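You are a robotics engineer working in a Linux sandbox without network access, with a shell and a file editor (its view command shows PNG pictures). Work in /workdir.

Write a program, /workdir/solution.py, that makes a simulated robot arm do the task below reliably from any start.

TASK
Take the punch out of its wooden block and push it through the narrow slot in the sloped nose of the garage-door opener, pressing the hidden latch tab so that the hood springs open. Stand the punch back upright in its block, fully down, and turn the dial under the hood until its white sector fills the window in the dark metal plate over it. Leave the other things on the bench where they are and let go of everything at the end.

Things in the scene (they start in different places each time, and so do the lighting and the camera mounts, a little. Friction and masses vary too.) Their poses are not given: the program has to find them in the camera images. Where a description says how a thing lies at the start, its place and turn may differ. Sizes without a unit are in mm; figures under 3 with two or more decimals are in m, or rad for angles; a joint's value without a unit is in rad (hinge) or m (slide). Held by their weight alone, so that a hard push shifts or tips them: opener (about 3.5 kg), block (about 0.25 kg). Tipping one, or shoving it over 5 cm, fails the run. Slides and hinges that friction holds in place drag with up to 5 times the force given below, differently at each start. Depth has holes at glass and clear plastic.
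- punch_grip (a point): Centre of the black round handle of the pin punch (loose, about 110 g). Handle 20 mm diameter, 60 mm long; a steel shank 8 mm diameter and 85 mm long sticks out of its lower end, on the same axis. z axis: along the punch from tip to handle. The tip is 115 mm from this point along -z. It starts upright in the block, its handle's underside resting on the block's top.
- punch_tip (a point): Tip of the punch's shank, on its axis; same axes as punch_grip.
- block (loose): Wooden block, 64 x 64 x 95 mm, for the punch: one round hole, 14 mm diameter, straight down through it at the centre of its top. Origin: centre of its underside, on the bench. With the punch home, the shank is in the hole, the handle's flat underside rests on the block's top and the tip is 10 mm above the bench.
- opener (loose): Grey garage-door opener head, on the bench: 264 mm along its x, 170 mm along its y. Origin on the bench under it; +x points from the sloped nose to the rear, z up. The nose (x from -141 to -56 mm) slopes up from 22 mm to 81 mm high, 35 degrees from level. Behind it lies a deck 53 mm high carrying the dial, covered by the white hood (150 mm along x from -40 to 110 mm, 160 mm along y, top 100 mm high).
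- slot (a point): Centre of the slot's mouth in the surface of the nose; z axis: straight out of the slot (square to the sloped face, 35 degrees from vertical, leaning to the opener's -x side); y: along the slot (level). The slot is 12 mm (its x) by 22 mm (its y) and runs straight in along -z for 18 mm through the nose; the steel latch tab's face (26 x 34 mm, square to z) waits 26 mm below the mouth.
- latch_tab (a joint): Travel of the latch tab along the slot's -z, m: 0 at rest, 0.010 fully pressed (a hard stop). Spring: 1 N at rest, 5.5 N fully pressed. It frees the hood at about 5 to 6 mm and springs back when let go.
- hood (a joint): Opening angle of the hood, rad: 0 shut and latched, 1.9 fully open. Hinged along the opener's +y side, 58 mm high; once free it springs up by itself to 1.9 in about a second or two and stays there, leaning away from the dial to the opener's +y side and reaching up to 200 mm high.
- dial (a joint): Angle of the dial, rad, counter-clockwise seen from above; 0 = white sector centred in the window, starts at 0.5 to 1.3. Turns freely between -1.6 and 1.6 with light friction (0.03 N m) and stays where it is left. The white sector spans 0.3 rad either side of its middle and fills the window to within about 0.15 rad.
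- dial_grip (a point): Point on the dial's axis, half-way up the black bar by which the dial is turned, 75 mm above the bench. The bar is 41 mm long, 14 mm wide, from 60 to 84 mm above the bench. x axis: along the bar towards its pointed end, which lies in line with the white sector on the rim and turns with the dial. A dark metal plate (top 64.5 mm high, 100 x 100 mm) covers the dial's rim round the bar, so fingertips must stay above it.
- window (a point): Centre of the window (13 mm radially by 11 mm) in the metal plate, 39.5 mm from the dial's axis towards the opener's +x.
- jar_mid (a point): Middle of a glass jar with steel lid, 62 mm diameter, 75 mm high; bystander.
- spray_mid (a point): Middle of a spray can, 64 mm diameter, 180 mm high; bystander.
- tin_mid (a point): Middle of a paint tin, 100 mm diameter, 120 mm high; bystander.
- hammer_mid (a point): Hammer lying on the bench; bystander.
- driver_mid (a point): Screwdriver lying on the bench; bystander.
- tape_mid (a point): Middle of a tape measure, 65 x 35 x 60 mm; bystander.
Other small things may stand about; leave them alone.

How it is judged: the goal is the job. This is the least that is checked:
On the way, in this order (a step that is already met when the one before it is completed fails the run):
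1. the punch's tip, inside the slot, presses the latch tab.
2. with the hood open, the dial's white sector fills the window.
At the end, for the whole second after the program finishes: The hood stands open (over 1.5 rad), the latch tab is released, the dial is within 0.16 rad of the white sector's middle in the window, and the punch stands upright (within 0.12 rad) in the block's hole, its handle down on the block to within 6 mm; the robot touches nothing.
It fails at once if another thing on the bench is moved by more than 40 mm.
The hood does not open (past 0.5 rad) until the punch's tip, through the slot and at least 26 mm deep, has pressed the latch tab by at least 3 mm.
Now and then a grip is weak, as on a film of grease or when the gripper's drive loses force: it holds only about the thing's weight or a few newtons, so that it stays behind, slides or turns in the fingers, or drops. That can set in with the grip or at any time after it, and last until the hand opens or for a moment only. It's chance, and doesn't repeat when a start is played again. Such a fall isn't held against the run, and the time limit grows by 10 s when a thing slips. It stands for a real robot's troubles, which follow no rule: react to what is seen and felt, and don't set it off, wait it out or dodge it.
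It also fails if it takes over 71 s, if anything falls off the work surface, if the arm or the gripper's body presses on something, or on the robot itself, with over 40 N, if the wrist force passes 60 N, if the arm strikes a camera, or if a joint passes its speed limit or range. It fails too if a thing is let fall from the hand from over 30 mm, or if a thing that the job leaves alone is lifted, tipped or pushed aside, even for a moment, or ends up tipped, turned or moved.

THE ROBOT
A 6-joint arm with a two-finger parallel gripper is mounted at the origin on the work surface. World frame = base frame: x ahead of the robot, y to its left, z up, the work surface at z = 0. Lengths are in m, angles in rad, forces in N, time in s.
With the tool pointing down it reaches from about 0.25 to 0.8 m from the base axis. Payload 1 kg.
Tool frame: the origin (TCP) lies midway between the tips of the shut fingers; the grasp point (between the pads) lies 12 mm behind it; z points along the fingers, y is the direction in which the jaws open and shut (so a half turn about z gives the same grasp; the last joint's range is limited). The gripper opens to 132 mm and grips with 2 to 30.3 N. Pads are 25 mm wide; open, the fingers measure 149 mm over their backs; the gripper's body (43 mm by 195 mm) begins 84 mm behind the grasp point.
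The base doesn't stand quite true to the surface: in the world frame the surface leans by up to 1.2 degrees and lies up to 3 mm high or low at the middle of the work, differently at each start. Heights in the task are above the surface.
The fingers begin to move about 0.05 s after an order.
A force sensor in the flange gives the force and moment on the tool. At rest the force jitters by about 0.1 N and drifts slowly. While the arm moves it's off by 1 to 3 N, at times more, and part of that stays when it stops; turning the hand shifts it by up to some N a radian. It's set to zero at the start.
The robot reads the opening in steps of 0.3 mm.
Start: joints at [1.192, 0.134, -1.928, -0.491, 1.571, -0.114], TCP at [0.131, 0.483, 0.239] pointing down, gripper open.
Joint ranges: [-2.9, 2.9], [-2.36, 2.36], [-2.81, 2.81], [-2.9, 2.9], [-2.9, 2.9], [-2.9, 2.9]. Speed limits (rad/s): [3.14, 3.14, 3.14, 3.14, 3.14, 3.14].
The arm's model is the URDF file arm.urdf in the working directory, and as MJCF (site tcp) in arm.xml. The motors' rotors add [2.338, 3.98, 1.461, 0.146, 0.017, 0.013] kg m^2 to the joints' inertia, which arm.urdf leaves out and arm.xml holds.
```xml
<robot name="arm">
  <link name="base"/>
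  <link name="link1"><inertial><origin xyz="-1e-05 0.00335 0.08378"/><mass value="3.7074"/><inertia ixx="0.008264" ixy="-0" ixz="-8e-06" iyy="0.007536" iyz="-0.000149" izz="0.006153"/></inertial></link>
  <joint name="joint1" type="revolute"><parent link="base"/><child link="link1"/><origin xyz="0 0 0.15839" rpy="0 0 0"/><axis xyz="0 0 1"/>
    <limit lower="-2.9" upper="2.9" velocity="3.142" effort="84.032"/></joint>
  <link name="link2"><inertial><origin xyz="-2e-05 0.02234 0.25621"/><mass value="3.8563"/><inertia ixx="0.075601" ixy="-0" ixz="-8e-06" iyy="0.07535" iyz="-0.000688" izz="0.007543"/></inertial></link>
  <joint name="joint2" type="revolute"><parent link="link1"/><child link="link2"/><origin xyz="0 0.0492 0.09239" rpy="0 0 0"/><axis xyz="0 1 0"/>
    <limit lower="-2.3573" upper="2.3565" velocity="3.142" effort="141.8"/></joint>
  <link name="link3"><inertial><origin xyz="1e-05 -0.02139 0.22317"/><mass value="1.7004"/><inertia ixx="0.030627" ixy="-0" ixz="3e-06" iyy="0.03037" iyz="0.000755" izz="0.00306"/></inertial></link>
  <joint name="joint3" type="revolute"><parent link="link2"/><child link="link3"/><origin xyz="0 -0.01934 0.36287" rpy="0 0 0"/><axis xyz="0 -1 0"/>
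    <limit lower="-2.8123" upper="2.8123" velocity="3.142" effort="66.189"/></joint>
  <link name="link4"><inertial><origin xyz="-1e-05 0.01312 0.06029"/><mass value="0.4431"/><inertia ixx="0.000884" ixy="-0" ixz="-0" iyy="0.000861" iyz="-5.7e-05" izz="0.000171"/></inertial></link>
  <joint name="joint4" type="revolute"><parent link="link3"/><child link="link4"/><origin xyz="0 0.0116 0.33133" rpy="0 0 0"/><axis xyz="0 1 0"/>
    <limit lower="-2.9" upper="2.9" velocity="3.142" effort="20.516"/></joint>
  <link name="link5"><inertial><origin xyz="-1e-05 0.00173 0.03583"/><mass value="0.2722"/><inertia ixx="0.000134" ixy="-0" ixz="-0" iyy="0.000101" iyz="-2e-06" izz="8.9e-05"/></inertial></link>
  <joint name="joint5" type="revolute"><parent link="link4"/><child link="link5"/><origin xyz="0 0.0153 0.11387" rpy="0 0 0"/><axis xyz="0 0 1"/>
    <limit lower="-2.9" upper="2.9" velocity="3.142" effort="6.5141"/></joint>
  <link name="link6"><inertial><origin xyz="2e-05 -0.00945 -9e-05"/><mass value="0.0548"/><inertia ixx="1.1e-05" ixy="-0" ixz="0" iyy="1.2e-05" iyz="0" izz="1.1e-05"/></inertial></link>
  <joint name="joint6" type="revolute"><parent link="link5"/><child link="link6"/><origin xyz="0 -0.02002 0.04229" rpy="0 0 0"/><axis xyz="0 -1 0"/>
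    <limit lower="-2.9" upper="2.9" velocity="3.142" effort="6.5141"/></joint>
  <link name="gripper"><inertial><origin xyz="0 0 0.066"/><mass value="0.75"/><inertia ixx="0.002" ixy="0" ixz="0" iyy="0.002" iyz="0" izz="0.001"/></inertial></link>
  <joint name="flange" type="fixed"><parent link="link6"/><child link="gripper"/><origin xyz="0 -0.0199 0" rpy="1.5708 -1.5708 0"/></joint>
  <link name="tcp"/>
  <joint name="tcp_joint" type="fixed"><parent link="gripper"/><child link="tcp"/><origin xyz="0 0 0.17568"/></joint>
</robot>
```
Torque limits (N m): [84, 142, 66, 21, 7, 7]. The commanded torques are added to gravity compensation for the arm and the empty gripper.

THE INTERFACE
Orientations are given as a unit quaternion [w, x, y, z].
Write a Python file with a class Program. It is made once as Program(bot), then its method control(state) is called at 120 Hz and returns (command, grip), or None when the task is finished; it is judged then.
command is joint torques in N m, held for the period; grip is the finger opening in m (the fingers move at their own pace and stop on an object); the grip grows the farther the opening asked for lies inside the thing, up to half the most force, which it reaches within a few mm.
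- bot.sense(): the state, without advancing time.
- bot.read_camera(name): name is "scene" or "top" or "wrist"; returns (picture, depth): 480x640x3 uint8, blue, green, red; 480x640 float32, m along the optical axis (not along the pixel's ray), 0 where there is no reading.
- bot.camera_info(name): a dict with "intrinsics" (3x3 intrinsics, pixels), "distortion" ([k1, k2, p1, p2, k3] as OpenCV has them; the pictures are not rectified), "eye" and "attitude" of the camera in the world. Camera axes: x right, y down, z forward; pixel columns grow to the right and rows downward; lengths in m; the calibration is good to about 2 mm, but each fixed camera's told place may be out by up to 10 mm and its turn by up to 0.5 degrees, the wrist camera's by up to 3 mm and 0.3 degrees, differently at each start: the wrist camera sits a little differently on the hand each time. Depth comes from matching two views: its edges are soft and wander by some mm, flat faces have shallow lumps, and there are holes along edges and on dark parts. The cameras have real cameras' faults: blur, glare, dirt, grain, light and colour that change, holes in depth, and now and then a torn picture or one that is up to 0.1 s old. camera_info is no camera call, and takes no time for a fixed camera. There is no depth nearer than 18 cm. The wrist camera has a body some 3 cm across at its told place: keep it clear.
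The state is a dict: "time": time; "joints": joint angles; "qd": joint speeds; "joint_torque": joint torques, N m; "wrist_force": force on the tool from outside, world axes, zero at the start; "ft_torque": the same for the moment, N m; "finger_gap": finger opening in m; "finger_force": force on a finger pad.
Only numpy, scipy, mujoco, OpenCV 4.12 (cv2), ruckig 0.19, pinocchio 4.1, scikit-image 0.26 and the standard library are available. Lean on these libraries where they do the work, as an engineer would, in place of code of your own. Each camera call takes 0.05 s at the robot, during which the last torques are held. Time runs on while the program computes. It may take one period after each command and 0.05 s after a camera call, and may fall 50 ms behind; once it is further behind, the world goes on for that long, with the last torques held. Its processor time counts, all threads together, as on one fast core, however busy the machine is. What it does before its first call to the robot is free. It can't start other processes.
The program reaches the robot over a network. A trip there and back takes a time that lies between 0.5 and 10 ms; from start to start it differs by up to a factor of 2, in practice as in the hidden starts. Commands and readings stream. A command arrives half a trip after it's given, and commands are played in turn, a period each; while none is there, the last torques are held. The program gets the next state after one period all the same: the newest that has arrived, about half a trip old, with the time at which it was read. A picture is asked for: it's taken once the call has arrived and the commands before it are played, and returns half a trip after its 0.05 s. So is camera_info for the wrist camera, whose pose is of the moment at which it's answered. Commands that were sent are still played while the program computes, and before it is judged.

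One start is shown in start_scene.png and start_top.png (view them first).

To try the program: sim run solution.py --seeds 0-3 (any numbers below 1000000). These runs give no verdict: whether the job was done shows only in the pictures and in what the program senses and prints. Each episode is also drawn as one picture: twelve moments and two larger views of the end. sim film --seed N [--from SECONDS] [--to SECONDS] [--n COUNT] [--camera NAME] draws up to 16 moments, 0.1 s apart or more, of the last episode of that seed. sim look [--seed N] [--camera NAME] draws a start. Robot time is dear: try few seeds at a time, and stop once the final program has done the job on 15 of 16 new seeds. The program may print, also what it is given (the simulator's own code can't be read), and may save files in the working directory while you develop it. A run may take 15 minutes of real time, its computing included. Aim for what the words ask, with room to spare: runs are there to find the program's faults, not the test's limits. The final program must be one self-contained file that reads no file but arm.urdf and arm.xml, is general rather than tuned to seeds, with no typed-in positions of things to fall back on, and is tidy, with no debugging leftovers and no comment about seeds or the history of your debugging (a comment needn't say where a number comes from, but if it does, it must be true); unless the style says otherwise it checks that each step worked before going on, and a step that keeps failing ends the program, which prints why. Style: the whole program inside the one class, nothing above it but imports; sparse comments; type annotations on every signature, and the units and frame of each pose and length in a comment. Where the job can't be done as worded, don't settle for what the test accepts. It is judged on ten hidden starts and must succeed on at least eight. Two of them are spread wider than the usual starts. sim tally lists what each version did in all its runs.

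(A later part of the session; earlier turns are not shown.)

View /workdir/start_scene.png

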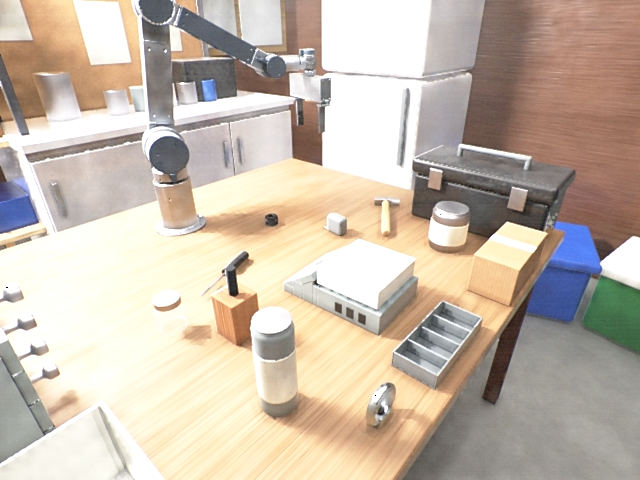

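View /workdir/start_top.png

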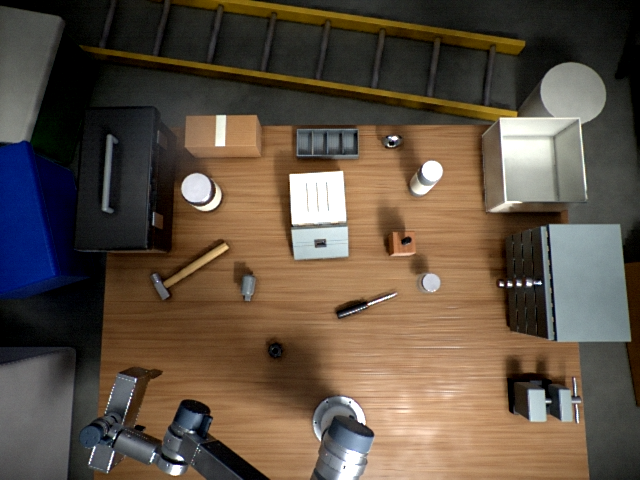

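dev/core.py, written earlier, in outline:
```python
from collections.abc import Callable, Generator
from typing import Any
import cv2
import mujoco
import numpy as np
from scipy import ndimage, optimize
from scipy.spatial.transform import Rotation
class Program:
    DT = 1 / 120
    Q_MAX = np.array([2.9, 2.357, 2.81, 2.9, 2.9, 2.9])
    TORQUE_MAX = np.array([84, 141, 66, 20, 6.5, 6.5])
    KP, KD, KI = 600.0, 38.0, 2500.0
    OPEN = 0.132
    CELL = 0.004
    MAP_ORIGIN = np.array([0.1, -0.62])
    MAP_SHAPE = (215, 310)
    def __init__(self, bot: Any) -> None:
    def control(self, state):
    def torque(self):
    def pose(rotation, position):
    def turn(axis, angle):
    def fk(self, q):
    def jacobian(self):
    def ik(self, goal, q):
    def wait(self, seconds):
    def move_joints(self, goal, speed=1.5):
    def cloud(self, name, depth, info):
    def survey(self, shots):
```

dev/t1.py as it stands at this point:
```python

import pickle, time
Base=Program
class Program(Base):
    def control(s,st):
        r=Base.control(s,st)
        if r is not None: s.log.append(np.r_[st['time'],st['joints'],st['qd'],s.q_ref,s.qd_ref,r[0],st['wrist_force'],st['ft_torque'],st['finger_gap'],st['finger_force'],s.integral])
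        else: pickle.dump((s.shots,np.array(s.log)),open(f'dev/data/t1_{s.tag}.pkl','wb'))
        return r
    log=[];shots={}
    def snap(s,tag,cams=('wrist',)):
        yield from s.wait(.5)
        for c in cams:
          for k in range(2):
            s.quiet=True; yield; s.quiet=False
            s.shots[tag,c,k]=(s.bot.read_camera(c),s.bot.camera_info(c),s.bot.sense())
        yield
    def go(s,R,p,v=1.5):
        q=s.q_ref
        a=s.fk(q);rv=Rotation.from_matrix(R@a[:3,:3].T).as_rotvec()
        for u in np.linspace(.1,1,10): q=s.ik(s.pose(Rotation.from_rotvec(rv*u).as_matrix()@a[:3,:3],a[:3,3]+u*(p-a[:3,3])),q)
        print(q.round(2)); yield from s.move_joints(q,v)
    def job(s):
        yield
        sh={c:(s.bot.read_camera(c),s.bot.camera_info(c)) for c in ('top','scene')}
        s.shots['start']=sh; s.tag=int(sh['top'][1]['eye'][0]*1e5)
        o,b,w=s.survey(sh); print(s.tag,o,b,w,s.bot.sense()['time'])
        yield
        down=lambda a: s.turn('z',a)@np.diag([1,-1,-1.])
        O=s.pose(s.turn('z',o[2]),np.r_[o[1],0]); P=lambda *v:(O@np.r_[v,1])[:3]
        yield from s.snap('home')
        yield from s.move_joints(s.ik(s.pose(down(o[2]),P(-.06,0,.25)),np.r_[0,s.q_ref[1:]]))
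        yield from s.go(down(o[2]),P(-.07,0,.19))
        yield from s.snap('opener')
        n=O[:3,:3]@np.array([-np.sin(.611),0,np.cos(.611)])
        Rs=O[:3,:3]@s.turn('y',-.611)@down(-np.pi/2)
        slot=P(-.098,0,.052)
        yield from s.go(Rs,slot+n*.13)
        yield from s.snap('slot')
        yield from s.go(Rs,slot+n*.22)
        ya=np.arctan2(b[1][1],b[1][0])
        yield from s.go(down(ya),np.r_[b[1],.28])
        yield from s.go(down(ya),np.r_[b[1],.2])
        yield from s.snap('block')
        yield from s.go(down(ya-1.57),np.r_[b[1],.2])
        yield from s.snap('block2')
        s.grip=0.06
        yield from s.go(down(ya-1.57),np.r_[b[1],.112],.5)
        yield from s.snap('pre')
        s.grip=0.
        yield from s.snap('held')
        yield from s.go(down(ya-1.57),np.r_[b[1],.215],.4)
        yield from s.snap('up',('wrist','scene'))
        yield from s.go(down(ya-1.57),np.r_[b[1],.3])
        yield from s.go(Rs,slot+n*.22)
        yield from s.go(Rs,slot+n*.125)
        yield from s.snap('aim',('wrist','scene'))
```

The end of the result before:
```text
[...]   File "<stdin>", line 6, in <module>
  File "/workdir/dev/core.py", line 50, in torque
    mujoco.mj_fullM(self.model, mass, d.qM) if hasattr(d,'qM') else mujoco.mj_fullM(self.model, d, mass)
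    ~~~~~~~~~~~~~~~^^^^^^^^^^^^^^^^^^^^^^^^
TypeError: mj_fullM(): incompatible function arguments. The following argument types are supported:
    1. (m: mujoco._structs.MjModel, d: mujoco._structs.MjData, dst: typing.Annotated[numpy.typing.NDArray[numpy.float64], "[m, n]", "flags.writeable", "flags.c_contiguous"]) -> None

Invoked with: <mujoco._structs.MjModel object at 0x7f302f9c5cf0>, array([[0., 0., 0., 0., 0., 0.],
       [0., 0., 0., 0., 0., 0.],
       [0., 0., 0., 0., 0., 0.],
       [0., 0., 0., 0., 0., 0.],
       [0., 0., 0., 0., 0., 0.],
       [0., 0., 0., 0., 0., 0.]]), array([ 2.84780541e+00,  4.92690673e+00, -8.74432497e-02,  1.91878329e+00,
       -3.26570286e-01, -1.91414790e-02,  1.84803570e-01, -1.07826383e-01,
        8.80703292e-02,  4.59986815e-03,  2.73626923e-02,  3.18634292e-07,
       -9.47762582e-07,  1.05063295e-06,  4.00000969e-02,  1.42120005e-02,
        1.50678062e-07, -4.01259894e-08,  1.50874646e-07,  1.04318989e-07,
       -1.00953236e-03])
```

```bash
cd /workdir; sed -i "s/mujoco.mj_fullM(self.model, mass, d.qM) if.*/mujoco.mj_fullM(self.model, d, mass)/" dev/core.py; cat dev/core.py dev/t1.py > dev/run.py; sim run dev/run.py --seeds 2
```

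```text
seed 2: stopped at 4.00 s: the program stopped with an error, or used up its computing time (4.0 s, 0.36 s of it while the program computed)
  peaks (forces smoothed over 0.04 s; joint_speed as a share of its limit): {'wrist_N': 1.43, 'joint_speed': 0.48}
  printed:
    Traceback (most recent call last):
      File "/workdir/dev/run.py", line 152, in control
        r=Base.control(s,st)
      File "/workdir/dev/run.py", line 39, in control
        next(self.script)
        ~~~~^^^^^^^^^^^^^
      File "/workdir/dev/run.py", line 184, in job
        yield from s.go(Rs,slot+n*.13)
      File "/workdir/dev/run.py", line 168, in go
        print(q.round(2)); yield from s.move_joints(q,v)
              ^^^^^^^
    AttributeError: 'NoneType' object has no attribute 'round'
    36744 (np.float32(0.97331285), array([ 0.556, -0.068]), np.float64(-0.20000000000000018)) (np.float32(0.9504452), array([ 0.62 , -0.312])) [0.0018068  0.02088172 0.00139881] 0.4667
    [-0.23  0.19 -2.04 -0.65  1.57 -0.03]
seed 2 drawn, picture: /workdir/pics/film_2_2.png
1 run
```

```bash
cd /workdir; python - <<'E'
s=open('dev/t1.py').read()
s=s[:s.index("        n=O[")]+'''        n=O[:3,:3]@np.array([-np.sin(.611),0,np.cos(.611)])
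        al=.436
        Rs=O[:3,:3]@s.turn('y',-.611+al)@down(0)
        slot=P(-.098,0,.052)
        yield from s.go(Rs,slot+n*.125+Rs[:,2]*.016)
        yield from s.snap('slot')
        yield from s.go(Rs,slot+n*.24)
        ya=np.arctan2(b[1][1],b[1][0])+1.57
        Rb=s.turn('z',ya)@s.turn('y',al)@down(0)
        B=lambda z: np.r_[b[1],z+w@np.r_[b[1],1]]+Rb[:,2]*.016
        yield from s.go(Rb,B(.28))
        yield from s.go(Rb,B(.21))
        yield from s.snap('block')
        s.grip=0.06
        yield from s.go(Rb,B(.128),.5)
        yield from s.snap('pre')
        s.grip=0.
        yield from s.snap('held')
        yield from s.go(Rb,B(.228),.4)
        yield from s.snap('up',('wrist','scene'))
        yield from s.go(Rb,B(.3))
        yield from s.go(Rs,slot+n*.24)
        yield from s.go(Rs,slot+n*.135+Rs[:,2]*.016)
        yield from s.snap('aim',('wrist','scene'))
'''
open('dev/t1.py','w').write(s)
E
cat dev/core.py dev/t1.py > dev/run.py; sim run dev/run.py --seeds 2
```

```text
seed 2: ran (18.32 s, 0.44 s of it while the program computed)
  peaks (forces smoothed over 0.04 s; joint_speed as a share of its limit): {'wrist_N': 2.95, 'joint_speed': 0.48}
  printed:
    36744 (np.float32(0.97331285), array([ 0.556, -0.068]), np.float64(-0.20000000000000018)) (np.float32(0.9504452), array([ 0.62 , -0.312])) [0.0018068  0.02088172 0.00139881] 0.4833
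    [-0.23  0.19 -2.04 -0.65  1.57 -0.03]
    [-0.24  0.1  -2.53 -1.23  1.58 -0.04]
    [-0.25 -0.5  -2.49 -0.6   1.58 -0.04]
    [-0.43  0.65 -1.17 -0.23  1.14 -1.53]
    [-0.43  0.72 -1.27 -0.4   1.14 -1.53]
    [-0.43  0.83 -1.34 -0.58  1.14 -1.53]
    [-0.43  0.7  -1.25 -0.36  1.14 -1.53]
    [-0.43  0.64 -1.13 -0.17  1.14 -1.53]
    [-0.25 -0.5  -2.49 -0.6   1.58 -0.04]
    [-0.24  0.05 -2.54 -1.19  1.58 -0.04]
seed 2 drawn, picture: /workdir/pics/film_3_2.png
1 run
```

```bash
cd /workdir; cat > dev/v1.py <<'E'
import pickle,numpy as np,cv2,sys
sys.path.insert(0,'dev');import core
from scipy.spatial.transform import Rotation as R
np.set_printoptions(precision=4,suppress=True,linewidth=150)
p=core.Program.__new__(core.Program);p.job=lambda:None;p.__init__(None)
sh,L=pickle.load(open('dev/data/t1_36744.pkl','rb'))
ims=[];ds=[]
for k,v in sh.items():
    if k=='start' or k[2]: continue
    (im,z),i,st=v
    if k[1]=='wrist':
        T=p.fk(st['joints']);print(k,T[:3,:3].T@(i['eye']-T[:3,3]),R.from_matrix(T[:3,:3].T@R.from_quat(i['attitude'],scalar_first=True).as_matrix()).as_rotvec(),st['wrist_force'],st['ft_torque'],st['finger_gap'],st['finger_force'])
    if k[0]=='home' or k==('up','scene',0): continue
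    a,b=(.17,.42) if k[1]=='wrist' else (.4,1.3)
    c=cv2.applyColorMap(np.clip((z-a)/(b-a)*255,0,255).astype('u1'),cv2.COLORMAP_TURBO);c[z==0]=0
    ims.append(im);ds.append(c)
for n,x in (('m.png',ims),('m2.png',ds)):
    x=x+[x[0]*0]*(9-len(x));cv2.imwrite(n,np.vstack([np.hstack(x[i:i+3]) for i in (0,3,6)]))
try:
  import matplotlib; print('mpl')
except Exception as e: print(e)
e=(L[:,13:19]-L[:,1:7])*1e3
for r,x in list(zip(L,e))[::18]: print('%.2f'%r[0],x.round(1),r[19:25].round(2),r[-6:].round(2),r[31:34].round(1))
E
python dev/v1.py
```

View /workdir/m.png

View /workdir/m2.png

```text
('home', 'wrist', 0) [ 0.0832 -0.0257 -0.1549] [-0.2374 -0.2373  1.558 ] [-0.1549 -0.1084 -0.0808] [ 0.0127  0.0029 -0.0037] 0.131805 0.0
('opener', 'wrist', 0) [ 0.0832 -0.0257 -0.1549] [-0.2374 -0.2373  1.558 ] [-1.1668 -1.1184  0.7995] [ 0.0024 -0.0123 -0.0157] 0.131805 0.0
('slot', 'wrist', 0) [ 0.0832 -0.0257 -0.1549] [-0.2375 -0.2373  1.558 ] [-2.1021 -0.6938  0.1673] [ 0.0232  0.0851 -0.0084] 0.131805 0.0
('block', 'wrist', 0) [ 0.0832 -0.0257 -0.1549] [-0.2374 -0.2373  1.558 ] [ 0.1682 -0.627   0.1564] [ 0.2294 -0.1061 -0.0167] 0.131805 0.0
('pre', 'wrist', 0) [ 0.0832 -0.0257 -0.155 ] [-0.2375 -0.2373  1.558 ] [ 0.0023 -0.5447 -0.5441] [ 0.224  -0.1007 -0.0062] 0.06003 0.0
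('held', 'wrist', 0) [ 0.0832 -0.0257 -0.155 ] [-0.2375 -0.2373  1.558 ] [ 0.0869 -0.5242  0.1629] [ 0.2008 -0.0812  0.004 ] 0.019575 15.149564445018768
('up', 'wrist', 0) [ 0.0832 -0.0257 -0.155 ] [-0.2375 -0.2373  1.558 ] [ 0.0646 -0.3369 -1.59  ] [ 0.3271 -0.1437 -0.0111] 0.019575 15.149653851985931
('aim', 'wrist', 0) [ 0.0832 -0.0257 -0.1549] [-0.2375 -0.2374  1.558 ] [-1.9738 -1.0643 -1.2665] [ 0.051   0.141  -0.0153] 0.019575 15.149547457695007
No module named 'matplotlib'
0.00 [0. 0. 0. 0. 0. 0.] [0. 0. 0. 0. 0. 0.] [0. 0. 0. 0. 0. 0.] [0. 0. 0.]
0.62 [ 0.  0. -0.  0. -0.  0.] [0. 0. 0. 0. 0. 0.] [0.02 0.02 0.   0.   0.   0.  ] [-0.  -0.1 -0.1]
0.78 [0. 0. 0. 0. 0. 0.] [0. 0. 0. 0. 0. 0.] [0.04 0.04 0.   0.   0.   0.  ] [-0.1 -0.1  0.1]
0.93 [ 0.  0.  0.  0. -0.  0.] [0. 0. 0. 0. 0. 0.] [0.06 0.07 0.   0.   0.   0.  ] [-0.2  0.   0. ]
1.18 [-0.7  0.   0.   0.  -0.   0.1] [-0.03 -0.    0.    0.    0.    0.  ] [-0.03  0.09  0.01  0.   -0.    0.  ] [-0.2 -0.1 -0.2]
1.33 [-2.1 -0.2  0.4  0.6 -0.1  1.3] [-0.28 -0.    0.    0.01  0.    0.02] [-2.07  0.02  0.13  0.01 -0.03  0.  ] [-1.  -0.5 -1.1]
1.48 [-1.3 -0.9  1.5  2.3 -0.1  5.6] [-0.64 -0.01  0.01  0.02  0.    0.04] [-3.83 -0.99  0.78  0.04 -0.06  0.02] [-0.3 -0.1 -1.6]
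1.63 [-1.2 -1.7  1.6  5.5 -0.1 13.3] [-1.02 -0.01  0.02  0.03  0.    0.06] [-5.1  -3.78  2.12  0.19 -0.07  0.07] [-0.8 -0.4 -0.9]
1.78 [-1.  -0.8  0.7  4.8 -0.  21.5] [-1.32 -0.01  0.02  0.03  0.    0.08] [-6.22 -5.91  2.8   0.52 -0.09  0.17] [-0.5  0.9 -1.2]
1.93 [-0.7 -0.3  0.3  1.9 -0.  11.6] [-1.48 -0.02  0.02  0.04  0.    0.09] [-7.14 -6.79  3.06  0.7  -0.1   0.26] [-3.   0.  -0.5]
2.08 [-0.4 -0.1  0.2  0.8 -0.   4. ] [-1.47 -0.02  0.02  0.04  0.    0.09] [-7.75 -7.08  3.18  0.77 -0.11  0.3 ] [ 0.3 -0.3 -0.2]
2.23 [-0.  -0.1  0.   0.3 -0.   0.8] [-1.31 -0.01  0.02  0.03  0.    0.08] [-7.96 -7.24  3.25  0.79 -0.12  0.31] [-1.4  0.4 -0.8]
2.38 [ 0.3  0.  -0.   0.1  0.  -0.4] [-1.   -0.01  0.02  0.03  0.    0.06] [-7.8  -7.27  3.25  0.8  -0.11  0.31] [-2.8 -2.2  0. ]
2.53 [ 0.7 -0.   0.1  0.   0.  -0.8] [-0.62 -0.01  0.01  0.02  0.    0.04] [-7.24 -7.28  3.25  0.8  -0.11  0.31] [-1.8 -1.7  0. ]
2.68 [ 0.8  0.   0.  -0.   0.  -0.8] [-0.26 -0.    0.    0.01  0.    0.02] [-6.41 -7.28  3.25  0.81 -0.09  0.3 ] [-2.8 -1.6  0.2]
2.83 [ 0.8  0.   0.  -0.   0.  -0.7] [-0.02 -0.    0.    0.    0.    0.  ] [-5.48 -7.22  3.25  0.81 -0.08  0.3 ] [-2.4 -0.7 -0.3]
2.98 [ 0.7  2.8 -3.9 -8.9 -0.  -0.6] [-0.    0.1  -0.19 -0.29 -0.   -0.  ] [-4.7  -5.99  2.58  0.74 -0.07  0.29] [-1.6 -1.   1.7]
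3.13 [  0.5   3.3  -4.1 -15.8  -0.   -0.9] [-0.    0.27 -0.51 -0.77 -0.   -0.  ] [-4.17  1.08 -0.71 -0.05 -0.06  0.29] [-1.5 -0.9  0.9]
3.28 [ 0.2  1.4 -1.7 -6.7  0.  -1.1] [-0.    0.1  -0.19 -0.29 -0.   -0.  ] [-3.88  5.07 -2.52 -0.62 -0.06  0.28] [-1.8 -1.1 -1.4]
3.43 [ 0.2  0.5 -0.4 -1.2 -0.  -1.1] [0. 0. 0. 0. 0. 0.] [-3.67  6.78 -3.25 -0.78 -0.05  0.28] [-1.4 -1.1  0.3]
3.58 [ 0.2  0.1  0.1 -0.1 -0.  -1.2] [0. 0. 0. 0. 0. 0.] [-3.46  7.16 -3.28 -0.8  -0.05  0.27] [-1.5 -1.4  0.6]
3.73 [ 0.2  0.1  0.1 -0.  -0.  -1.2] [0. 0. 0. 0. 0. 0.] [-3.23  7.27 -3.24 -0.8  -0.05  0.27] [-1.5 -1.4  0.8]
3.88 [ 0.2  0.1  0.1 -0.  -0.  -1.2] [0. 0. 0. 0. 0. 0.] [-3.01  7.37 -3.2  -0.8  -0.04  0.26] [-1.5 -1.3  0.8]
4.14 [-0.1 -2.8 -0.8  0.6  0.2 -1.5] [-0.01 -0.06 -0.33 -0.38  0.   -0.01] [-2.86  6.14 -3.33 -0.81 -0.04  0.25] [-1.6 -1.6  0.9]
4.29 [-0.7 -3.5 -1.2 -0.4  1.4 -3.3] [-0.02 -0.17 -0.91 -1.06  0.01 -0.02] [-3.37 -0.87 -3.7  -0.88 -0.04  0.24] [-0.8 -0.5  0. ]
4.44 [-0.4 -1.5 -1.  -1.6  3.5 -6.4] [-0.02 -0.21 -1.11 -1.3   0.01 -0.02] [-3.77 -5.01 -4.27 -1.   -0.02  0.22] [-1.5 -0.9  0. ]
4.59 [-0.2 -0.6 -0.3 -0.4  5.4 -9.3] [-0.02 -0.14 -0.77 -0.9   0.01 -0.01] [-3.92 -6.7  -4.64 -1.08  0.02  0.17] [-2.4 -0.8 -0.3]
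4.74 [ -0.1  -0.2   0.6   1.5   6.3 -10.6] [-0.   -0.03 -0.17 -0.2   0.   -0.  ] [-4.01 -7.24 -4.52 -1.05  0.08  0.12] [-1.9 -0.8 -0. ]
4.89 [ -0.    0.    0.9   1.9   6.4 -10.7] [0. 0. 0. 0. 0. 0.] [-4.01 -7.32 -4.05 -0.94  0.14  0.06] [-1.2 -1.2 -0.3]
5.04 [ -0.    0.1   0.9   2.    6.4 -10.7] [0. 0. 0. 0. 0. 0.] [-3.99 -7.21 -3.5  -0.84  0.21  0.  ] [-1.4 -0.9 -0.4]
5.19 [ -0.1   0.1   0.9   1.9   6.4 -10.7] [0. 0. 0. 0. 0. 0.] [-3.96 -7.06 -2.95 -0.73  0.27 -0.05] [-1.1 -1.  -0.2]
5.34 [ -0.    0.1   0.9   1.9   2.5 -10.7] [0. 0. 0. 0. 0. 0.] [-3.95 -6.94 -2.4  -0.62  0.32 -0.11] [-1.7 -1.  -0.1]
5.59 [ -0.2  -0.5   2.   11.3  -5.2 -11. ] [-0.01 -0.36  0.02  0.38  0.   -0.01] [-4.1  -7.26 -1.71 -0.3   0.28 -0.17] [-2.4 -0.3 -0.9]
5.74 [  0.2  -0.8   3.8  10.4  -4.9 -12.5] [-0.02 -1.01  0.07  1.08  0.   -0.01] [-4.11 -8.31  0.5   0.39  0.22 -0.23] [-1.  -1.6 -0.6]
5.89 [ 0.  -0.8  1.8  5.7 -4.4 -5.6] [-0.02 -1.3   0.08  1.38  0.   -0.02] [-4.06 -9.75  2.2   0.81  0.18 -0.28] [-1. -2.  0.]
6.04 [ 0.  -0.3  0.7  2.2 -4.  -1.3] [-0.01 -0.98  0.06  1.05  0.   -0.01] [ -4.05 -10.7    2.91   1.02   0.13  -0.3 ] [-2.9  0.1  0.7]
6.19 [ 0.1  0.4  0.2 -0.6 -3.7 -0. ] [-0.   -0.32  0.02  0.34  0.   -0.  ] [ -4.04 -10.49   3.17   1.05   0.1   -0.3 ] [-2.7 -1.   0.3]
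6.34 [ 0.1  0.8  0.  -1.7 -3.7  0.3] [-0.  0.  0.  0. -0. -0.] [-4.02 -9.37  3.27  0.96  0.06 -0.3 ] [-1.3 -1.6 -0.6]
6.49 [ 0.2  4.9  0.4 -2.1 -6.8 -1.5] [-0.02  0.13  0.16  0.04 -0.05 -0.17] [-4.06 -4.71  3.34  0.88  0.01 -0.3 ] [-2.8 -1.2 -0.5]
6.64 [  0.2   3.1   0.5  -0.9 -17.2  -6.4] [-0.06  0.39  0.45  0.13 -0.15 -0.5 ] [-4.1   2.39  3.51  0.85 -0.12 -0.32] [-3.5 -0.5 -1. ]
6.79 [  0.1   1.6   0.7   0.1 -11.7 -10.7] [-0.11  0.67  0.77  0.22 -0.26 -0.87] [-4.18  6.08  3.83  0.85 -0.27 -0.37] [-1.6  0.4 -0.5]
6.94 [ -0.    1.    0.8   0.4  -6.2 -12.6] [-0.15  0.92  1.07  0.3  -0.36 -1.19] [-4.26  8.18  4.28  0.87 -0.35 -0.43] [-1.5  0.   1. ]
7.09 [ -0.    0.7   0.7   0.4  -3.4 -11.5] [-0.17  1.09  1.26  0.36 -0.42 -1.41] [-4.36  9.57  4.73  0.88 -0.4  -0.5 ] [-1.7 -0.4  1.1]
7.24 [ 0.   0.5  0.6  0.3 -2.  -8.1] [-0.18  1.16  1.34  0.38 -0.45 -1.49] [-4.41 10.55  5.12  0.9  -0.43 -0.55] [-0.6 -1.1  1.6]
7.39 [ 0.   0.3  0.2  0.  -0.9 -3.2] [-0.17  1.1   1.27  0.36 -0.43 -1.42] [-4.46 11.2   5.35  0.9  -0.44 -0.58] [-1.4 -0.5 -0. ]
7.54 [ 0.  -0.  -0.  -0.1  0.1  2.3] [-0.15  0.93  1.08  0.3  -0.36 -1.21] [-4.45 11.35  5.4   0.9  -0.45 -0.58] [-0.5 -0.3  0.5]
7.69 [ 0.  -0.2 -0.5 -0.4  1.2  7.4] [-0.11  0.69  0.79  0.22 -0.27 -0.89] [-4.4  11.12  5.24  0.88 -0.44 -0.55] [-0.1 -0.9 -0.6]
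7.84 [ 0.  -0.4 -0.7 -0.4  2.  11.2] [-0.06  0.4   0.46  0.13 -0.16 -0.52] [-4.35 10.54  4.88  0.87 -0.42 -0.5 ] [-0.9 -2.  -0.8]
7.99 [ 0.1 -0.5 -0.9 -0.5  2.4 12.8] [-0.02  0.15  0.17  0.05 -0.06 -0.19] [-4.22  9.75  4.38  0.85 -0.4  -0.44] [-0.3  0.   0.4]
8.14 [ 0.  -0.5 -0.8 -0.4  2.2 11.4] [-0.    0.01  0.01  0.   -0.   -0.01] [-4.14  8.9   3.89  0.83 -0.37 -0.37] [-0.2  0.4  0.7]
8.29 [  0.   -0.5  -5.9 -12.9   2.2  11.3] [-0.    0.16 -0.25 -0.41  0.    0.  ] [-4.08  8.52  2.29  0.63 -0.34 -0.31] [-0.5  0.4  1.7]
8.44 [  0.   -0.3  -4.2 -12.8   2.2  11.3] [-0.    0.26 -0.42 -0.68  0.    0.  ] [-4.01  8.05 -0.97 -0.21 -0.32 -0.25] [ 1.4 -1.2 -0.6]
8.59 [ 0.   0.  -1.8 -4.7  2.1 11.3] [-0.    0.03 -0.05 -0.08  0.    0.  ] [-3.95  7.99 -2.57 -0.67 -0.3  -0.19] [ 0.3 -0.5 -1.7]
8.74 [-0.  -0.2 -0.3 -0.6  2.2 11.3] [0. 0. 0. 0. 0. 0.] [-3.9   8.2  -3.23 -0.78 -0.28 -0.13] [ 0.1 -0.5 -0. ]
8.89 [ 0.  -0.2 -0.  -0.   2.2 11.3] [0. 0. 0. 0. 0. 0.] [-3.85  7.83 -3.25 -0.79 -0.26 -0.07] [ 0.1 -0.5  0.2]
9.04 [ 0.  -0.2 -0.  -0.   2.2 11.3] [0. 0. 0. 0. 0. 0.] [-3.79  7.46 -3.23 -0.8  -0.24 -0.01] [ 0.3 -0.7  0.1]
9.30 [-0.  -0.1 -0.  -0.2  2.2 11.3] [-0.    0.01 -0.01 -0.02  0.    0.  ] [-3.75  7.1  -3.21 -0.81 -0.22  0.05] [ 0.1 -0.7  0.2]
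9.45 [ 0.   0.2 -0.  -0.5  2.2 11.3] [-0.    0.19 -0.11 -0.3   0.    0.  ] [-3.71  7.59 -3.31 -0.82 -0.19  0.12] [ 0.2 -0.5  1.6]
9.60 [ 0.   0.2 -0.1 -1.   2.2 11.3] [-0.    0.31 -0.19 -0.5   0.    0.  ] [-3.67  7.94 -3.36 -0.86 -0.17  0.18] [ 0.6 -1.5 -0.3]
9.75 [ 0.   0.1 -0.  -0.6  2.2 11.3] [-0.    0.22 -0.13 -0.35  0.    0.  ] [-3.62  8.22 -3.41 -0.9  -0.15  0.24] [ 0.3 -0.7 -0.4]
9.90 [-0.  -0.   0.   0.4  2.2  5. ] [-0.    0.03 -0.02 -0.05  0.    0.  ] [-3.58  8.31 -3.43 -0.9  -0.12  0.28] [-0.  -0.6 -0.9]
10.05 [ 0.  -0.2  0.2  0.8  2.2  0.6] [0. 0. 0. 0. 0. 0.] [-3.53  8.25 -3.42 -0.85 -0.1   0.3 ] [-0.  -0.6  0. ]
10.20 [ 0.  -0.2  0.2  0.8  2.2 -0.2] [0. 0. 0. 0. 0. 0.] [-3.47  7.93 -3.3  -0.81 -0.08  0.3 ] [-0.  -0.6 -0.1]
10.35 [ 0.  -0.2  0.2  0.8  2.2 -0.2] [0. 0. 0. 0. 0. 0.] [-3.42  7.59 -3.17 -0.77 -0.06  0.3 ] [-0.2 -0.6 -0.3]
10.61 [ 0.  -0.2  0.2  0.8  2.2 -0.2] [0. 0. 0. 0. 0. 0.] [-3.37  7.26 -3.03 -0.72 -0.04  0.29] [ 0.  -0.6 -0.3]
10.76 [ 0.  -0.2  0.2  0.8  2.2 -0.2] [0. 0. 0. 0. 0. 0.] [-3.32  6.93 -2.9  -0.68 -0.01  0.29] [-0.  -0.4 -0.4]
10.91 [-0.  -0.1  0.2  0.9  2.2 -0.2] [0. 0. 0. 0. 0. 0.] [-3.27  6.63 -2.78 -0.63  0.01  0.29] [ 0.1 -0.7 -0.1]
11.06 [ 0.  -0.2  0.2  0.9  2.2 -0.2] [0. 0. 0. 0. 0. 0.] [-3.22  6.34 -2.68 -0.58  0.03  0.29] [ 0.1 -0.5  0.1]
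11.31 [-0.  -0.9  0.7  2.1  2.2 -0.2] [ 0.   -0.02  0.02  0.04 -0.   -0.  ] [-3.16  5.76 -2.48 -0.53  0.05  0.29] [ 0.2 -0.6  0.4]
11.46 [ 0.  -3.5  4.3 13.1  2.1 -0.2] [ 0.   -0.12  0.08  0.2  -0.   -0.  ] [-3.07 -0.27 -0.08 -0.24  0.05  0.29] [-0.2 -0.  -1.8]
11.61 [ 0.  -1.7  2.2  8.2  2.1 -0.2] [ 0.   -0.2   0.14  0.34 -0.   -0.  ] [-2.97 -5.52  2.32  0.28  0.05  0.29] [-0.2  0.2 -2.3]
11.76 [ 0.  -0.7  0.9  3.5  2.1 -0.2] [ 0.   -0.24  0.16  0.4  -0.   -0.  ] [-2.9  -7.83  3.37  0.54  0.06  0.28] [ 1.   0.5 -0.9]
11.91 [-0.  -0.3  0.4  1.3  2.1 -0.2] [ 0.   -0.2   0.14  0.33 -0.   -0.  ] [-2.85 -8.74  3.8   0.65  0.08  0.28] [ 0.4 -0.3 -0.8]
12.06 [ 0.  -0.   0.1  0.1  2.1 -0.2] [ 0.   -0.1   0.07  0.18 -0.   -0.  ] [-2.81 -8.99  3.93  0.68  0.1   0.28] [ 0.1 -0.4 -1.5]
12.21 [-0.   0.1 -0.  -0.5  2.1 -0.2] [ 0.   -0.02  0.01  0.03 -0.   -0.  ] [-2.77 -8.94  3.95  0.67  0.12  0.28] [ 0.4 -0.4 -1.6]
12.36 [-0.   0.1  0.1 -0.6  2.1 -0.2] [0. 0. 0. 0. 0. 0.] [-2.72 -8.84  3.95  0.64  0.15  0.28] [ 0.1 -0.1 -1.8]
12.51 [ 0.   0.1  0.  -0.6  2.1 -0.2] [0. 0. 0. 0. 0. 0.] [-2.67 -8.72  3.97  0.6   0.17  0.28] [ 0.2 -0.3 -1.6]
12.66 [ 0.   0.1  0.  -0.6  2.1 -0.2] [0. 0. 0. 0. 0. 0.] [-2.62 -8.59  3.99  0.57  0.19  0.28] [ 0.1 -0.3 -1.7]
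12.86 [ 0.   0.1  0.  -0.6  2.1 -0.2] [0. 0. 0. 0. 0. 0.] [-2.58 -8.45  4.01  0.54  0.21  0.28] [ 0.2 -0.5 -1.8]
13.17 [ 0.  -0.2  0.4  1.1  2.1 -0.2] [ 0.   -0.16  0.33  0.49 -0.   -0.  ] [-2.53 -8.78  4.21  0.54  0.23  0.27] [ 0.4 -0.2 -2.6]
13.32 [ 0.   0.   0.1  2.   2.1 -0.2] [ 0.   -0.22  0.46  0.67 -0.   -0.  ] [-2.47 -8.87  4.29  0.65  0.25  0.27] [ 0.9  0.6 -0.8]
13.47 [-0.  -0.1 -0.   0.1 -0.8 -0.2] [ 0.   -0.02  0.04  0.05 -0.   -0.  ] [-2.45 -8.77  4.22  0.73  0.26  0.27] [-0.4 -0.2 -0.5]
13.62 [ 0.4 -0.3 -2.9 -2.3 -3.2  3. ] [ 0.01 -0.06 -0.08 -0.02  0.02  0.08] [-2.35 -9.01  3.88  0.68  0.25  0.28] [ 0.6 -0.6 -1.5]
13.77 [  2.6  -0.4  -5.3 -11.4  -4.6   5.9] [ 0.04 -0.28 -0.33 -0.1   0.11  0.36] [-0.21 -8.99  0.51  0.43  0.25  0.3 ] [ 0.8 -1.  -2.4]
13.92 [  1.3  -0.3  -3.  -11.1  -0.4   9.4] [ 0.09 -0.55 -0.67 -0.21  0.22  0.72] [ 2.31 -9.46 -1.78 -0.34  0.26  0.34] [ 1.2 -0.9 -1.3]
14.07 [ 0.6 -0.5 -1.7 -4.9  2.1 12. ] [ 0.13 -0.82 -0.99 -0.31  0.32  1.07] [  3.44 -10.22  -3.02  -0.78   0.28   0.4 ] [ 1.3 -1.4 -0.7]
14.22 [ 0.2 -0.4 -1.2 -2.3  2.9 12. ] [ 0.16 -1.03 -1.24 -0.39  0.4   1.34] [  3.98 -11.    -3.85  -0.97   0.31   0.47] [-0.8 -1.2 -1.8]
14.37 [ 0.1 -0.3 -0.7 -1.3  2.8  9.5] [ 0.18 -1.13 -1.36 -0.43  0.44  1.48] [  4.22 -11.65  -4.43  -1.05   0.34   0.52] [ 1.1 -1.9 -0.7]
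14.52 [ 0.1 -0.1 -0.4 -0.7  2.1  5.3] [ 0.18 -1.12 -1.35 -0.42  0.44  1.47] [  4.35 -12.03  -4.76  -1.11   0.37   0.56] [-1.5 -1.  -1.9]
14.67 [-0.   0.1  0.  -0.4  1.2  0. ] [ 0.16 -1.   -1.2  -0.38  0.39  1.31] [  4.43 -12.04  -4.85  -1.14   0.39   0.58] [-1.2  0.5  0.5]
14.82 [ 0.   0.3  0.4 -0.1  0.2 -5.3] [ 0.12 -0.78 -0.94 -0.29  0.31  1.02] [  4.41 -11.59  -4.7   -1.16   0.39   0.56] [-2.7 -1.1 -1.7]
14.97 [-0.1  0.5  0.6  0.2 -0.8 -9.6] [ 0.08 -0.51 -0.61 -0.19  0.2   0.66] [  4.37 -10.89  -4.35  -1.16   0.39   0.52] [-3.6 -1.1 -0.3]
15.12 [ -0.1   0.6   0.7   0.5  -1.5 -12.2] [ 0.04 -0.23 -0.28 -0.09  0.09  0.31] [ 4.27 -9.93 -3.91 -1.15  0.38  0.46] [-3.3 -0.9 -1.1]
15.27 [ -0.1   0.6   0.7   0.6  -1.7 -12. ] [ 0.01 -0.04 -0.05 -0.02  0.02  0.05] [ 4.17 -8.95 -3.42 -1.13  0.36  0.4 ] [-2.1 -1.2 -1.7]
15.42 [ -0.1   2.    0.6  -0.1  -1.6 -11. ] [ 0.    0.08 -0.01 -0.09 -0.    0.  ] [ 4.08 -7.78 -3.02 -1.11  0.34  0.34] [-1.8 -0.8 -0.9]
15.57 [  0.2   4.5   0.4  -1.8  -1.7 -10.2] [ 0.01  0.69 -0.06 -0.75 -0.    0.01] [ 4.06 -0.34 -2.83 -1.12  0.33  0.28] [-3.4 -0.2  0.4]
15.72 [ 0.1  2.5  0.  -2.4 -2.1 -8.1] [ 0.02  1.18 -0.1  -1.28 -0.    0.02] [ 4.08  5.3  -2.8  -1.2   0.31  0.23] [-1.5 -0.7 -0.9]
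15.87 [ 0.   1.3 -0.  -1.8 -2.6 -5.4] [ 0.02  1.11 -0.09 -1.2  -0.    0.02] [ 4.05  8.42 -2.84 -1.31  0.28  0.19] [-1.8 -0.5 -0.8]
16.02 [ 0.   0.1  0.1  0.  -2.9 -3.5] [ 0.01  0.54 -0.05 -0.59 -0.    0.01] [ 4.05  9.54 -2.85 -1.35  0.26  0.17] [-1.7 -1.9 -1.4]
16.17 [ 0.  -0.5  0.1  1.7 -3.  -2.9] [ 0.    0.02 -0.   -0.02 -0.    0.  ] [ 4.02  9.1  -2.78 -1.29  0.23  0.15] [-2.1 -1.  -1.5]
16.32 [ 0.  -0.8  0.1  2.  -3.  -2.9] [0. 0. 0. 0. 0. 0.] [ 4.    7.98 -2.72 -1.18  0.19  0.14] [-2.  -1.1 -1.2]
16.47 [-0.  -0.8  0.1  2.  -3.  -2.9] [0. 0. 0. 0. 0. 0.] [ 3.99  6.71 -2.67 -1.07  0.16  0.12] [-2.  -1.1 -1.3]
16.62 [-0.  -0.8  0.1  2.  -3.  -2.9] [0. 0. 0. 0. 0. 0.] [ 3.97  5.44 -2.61 -0.95  0.13  0.11] [-2.2 -1.  -1.4]
```

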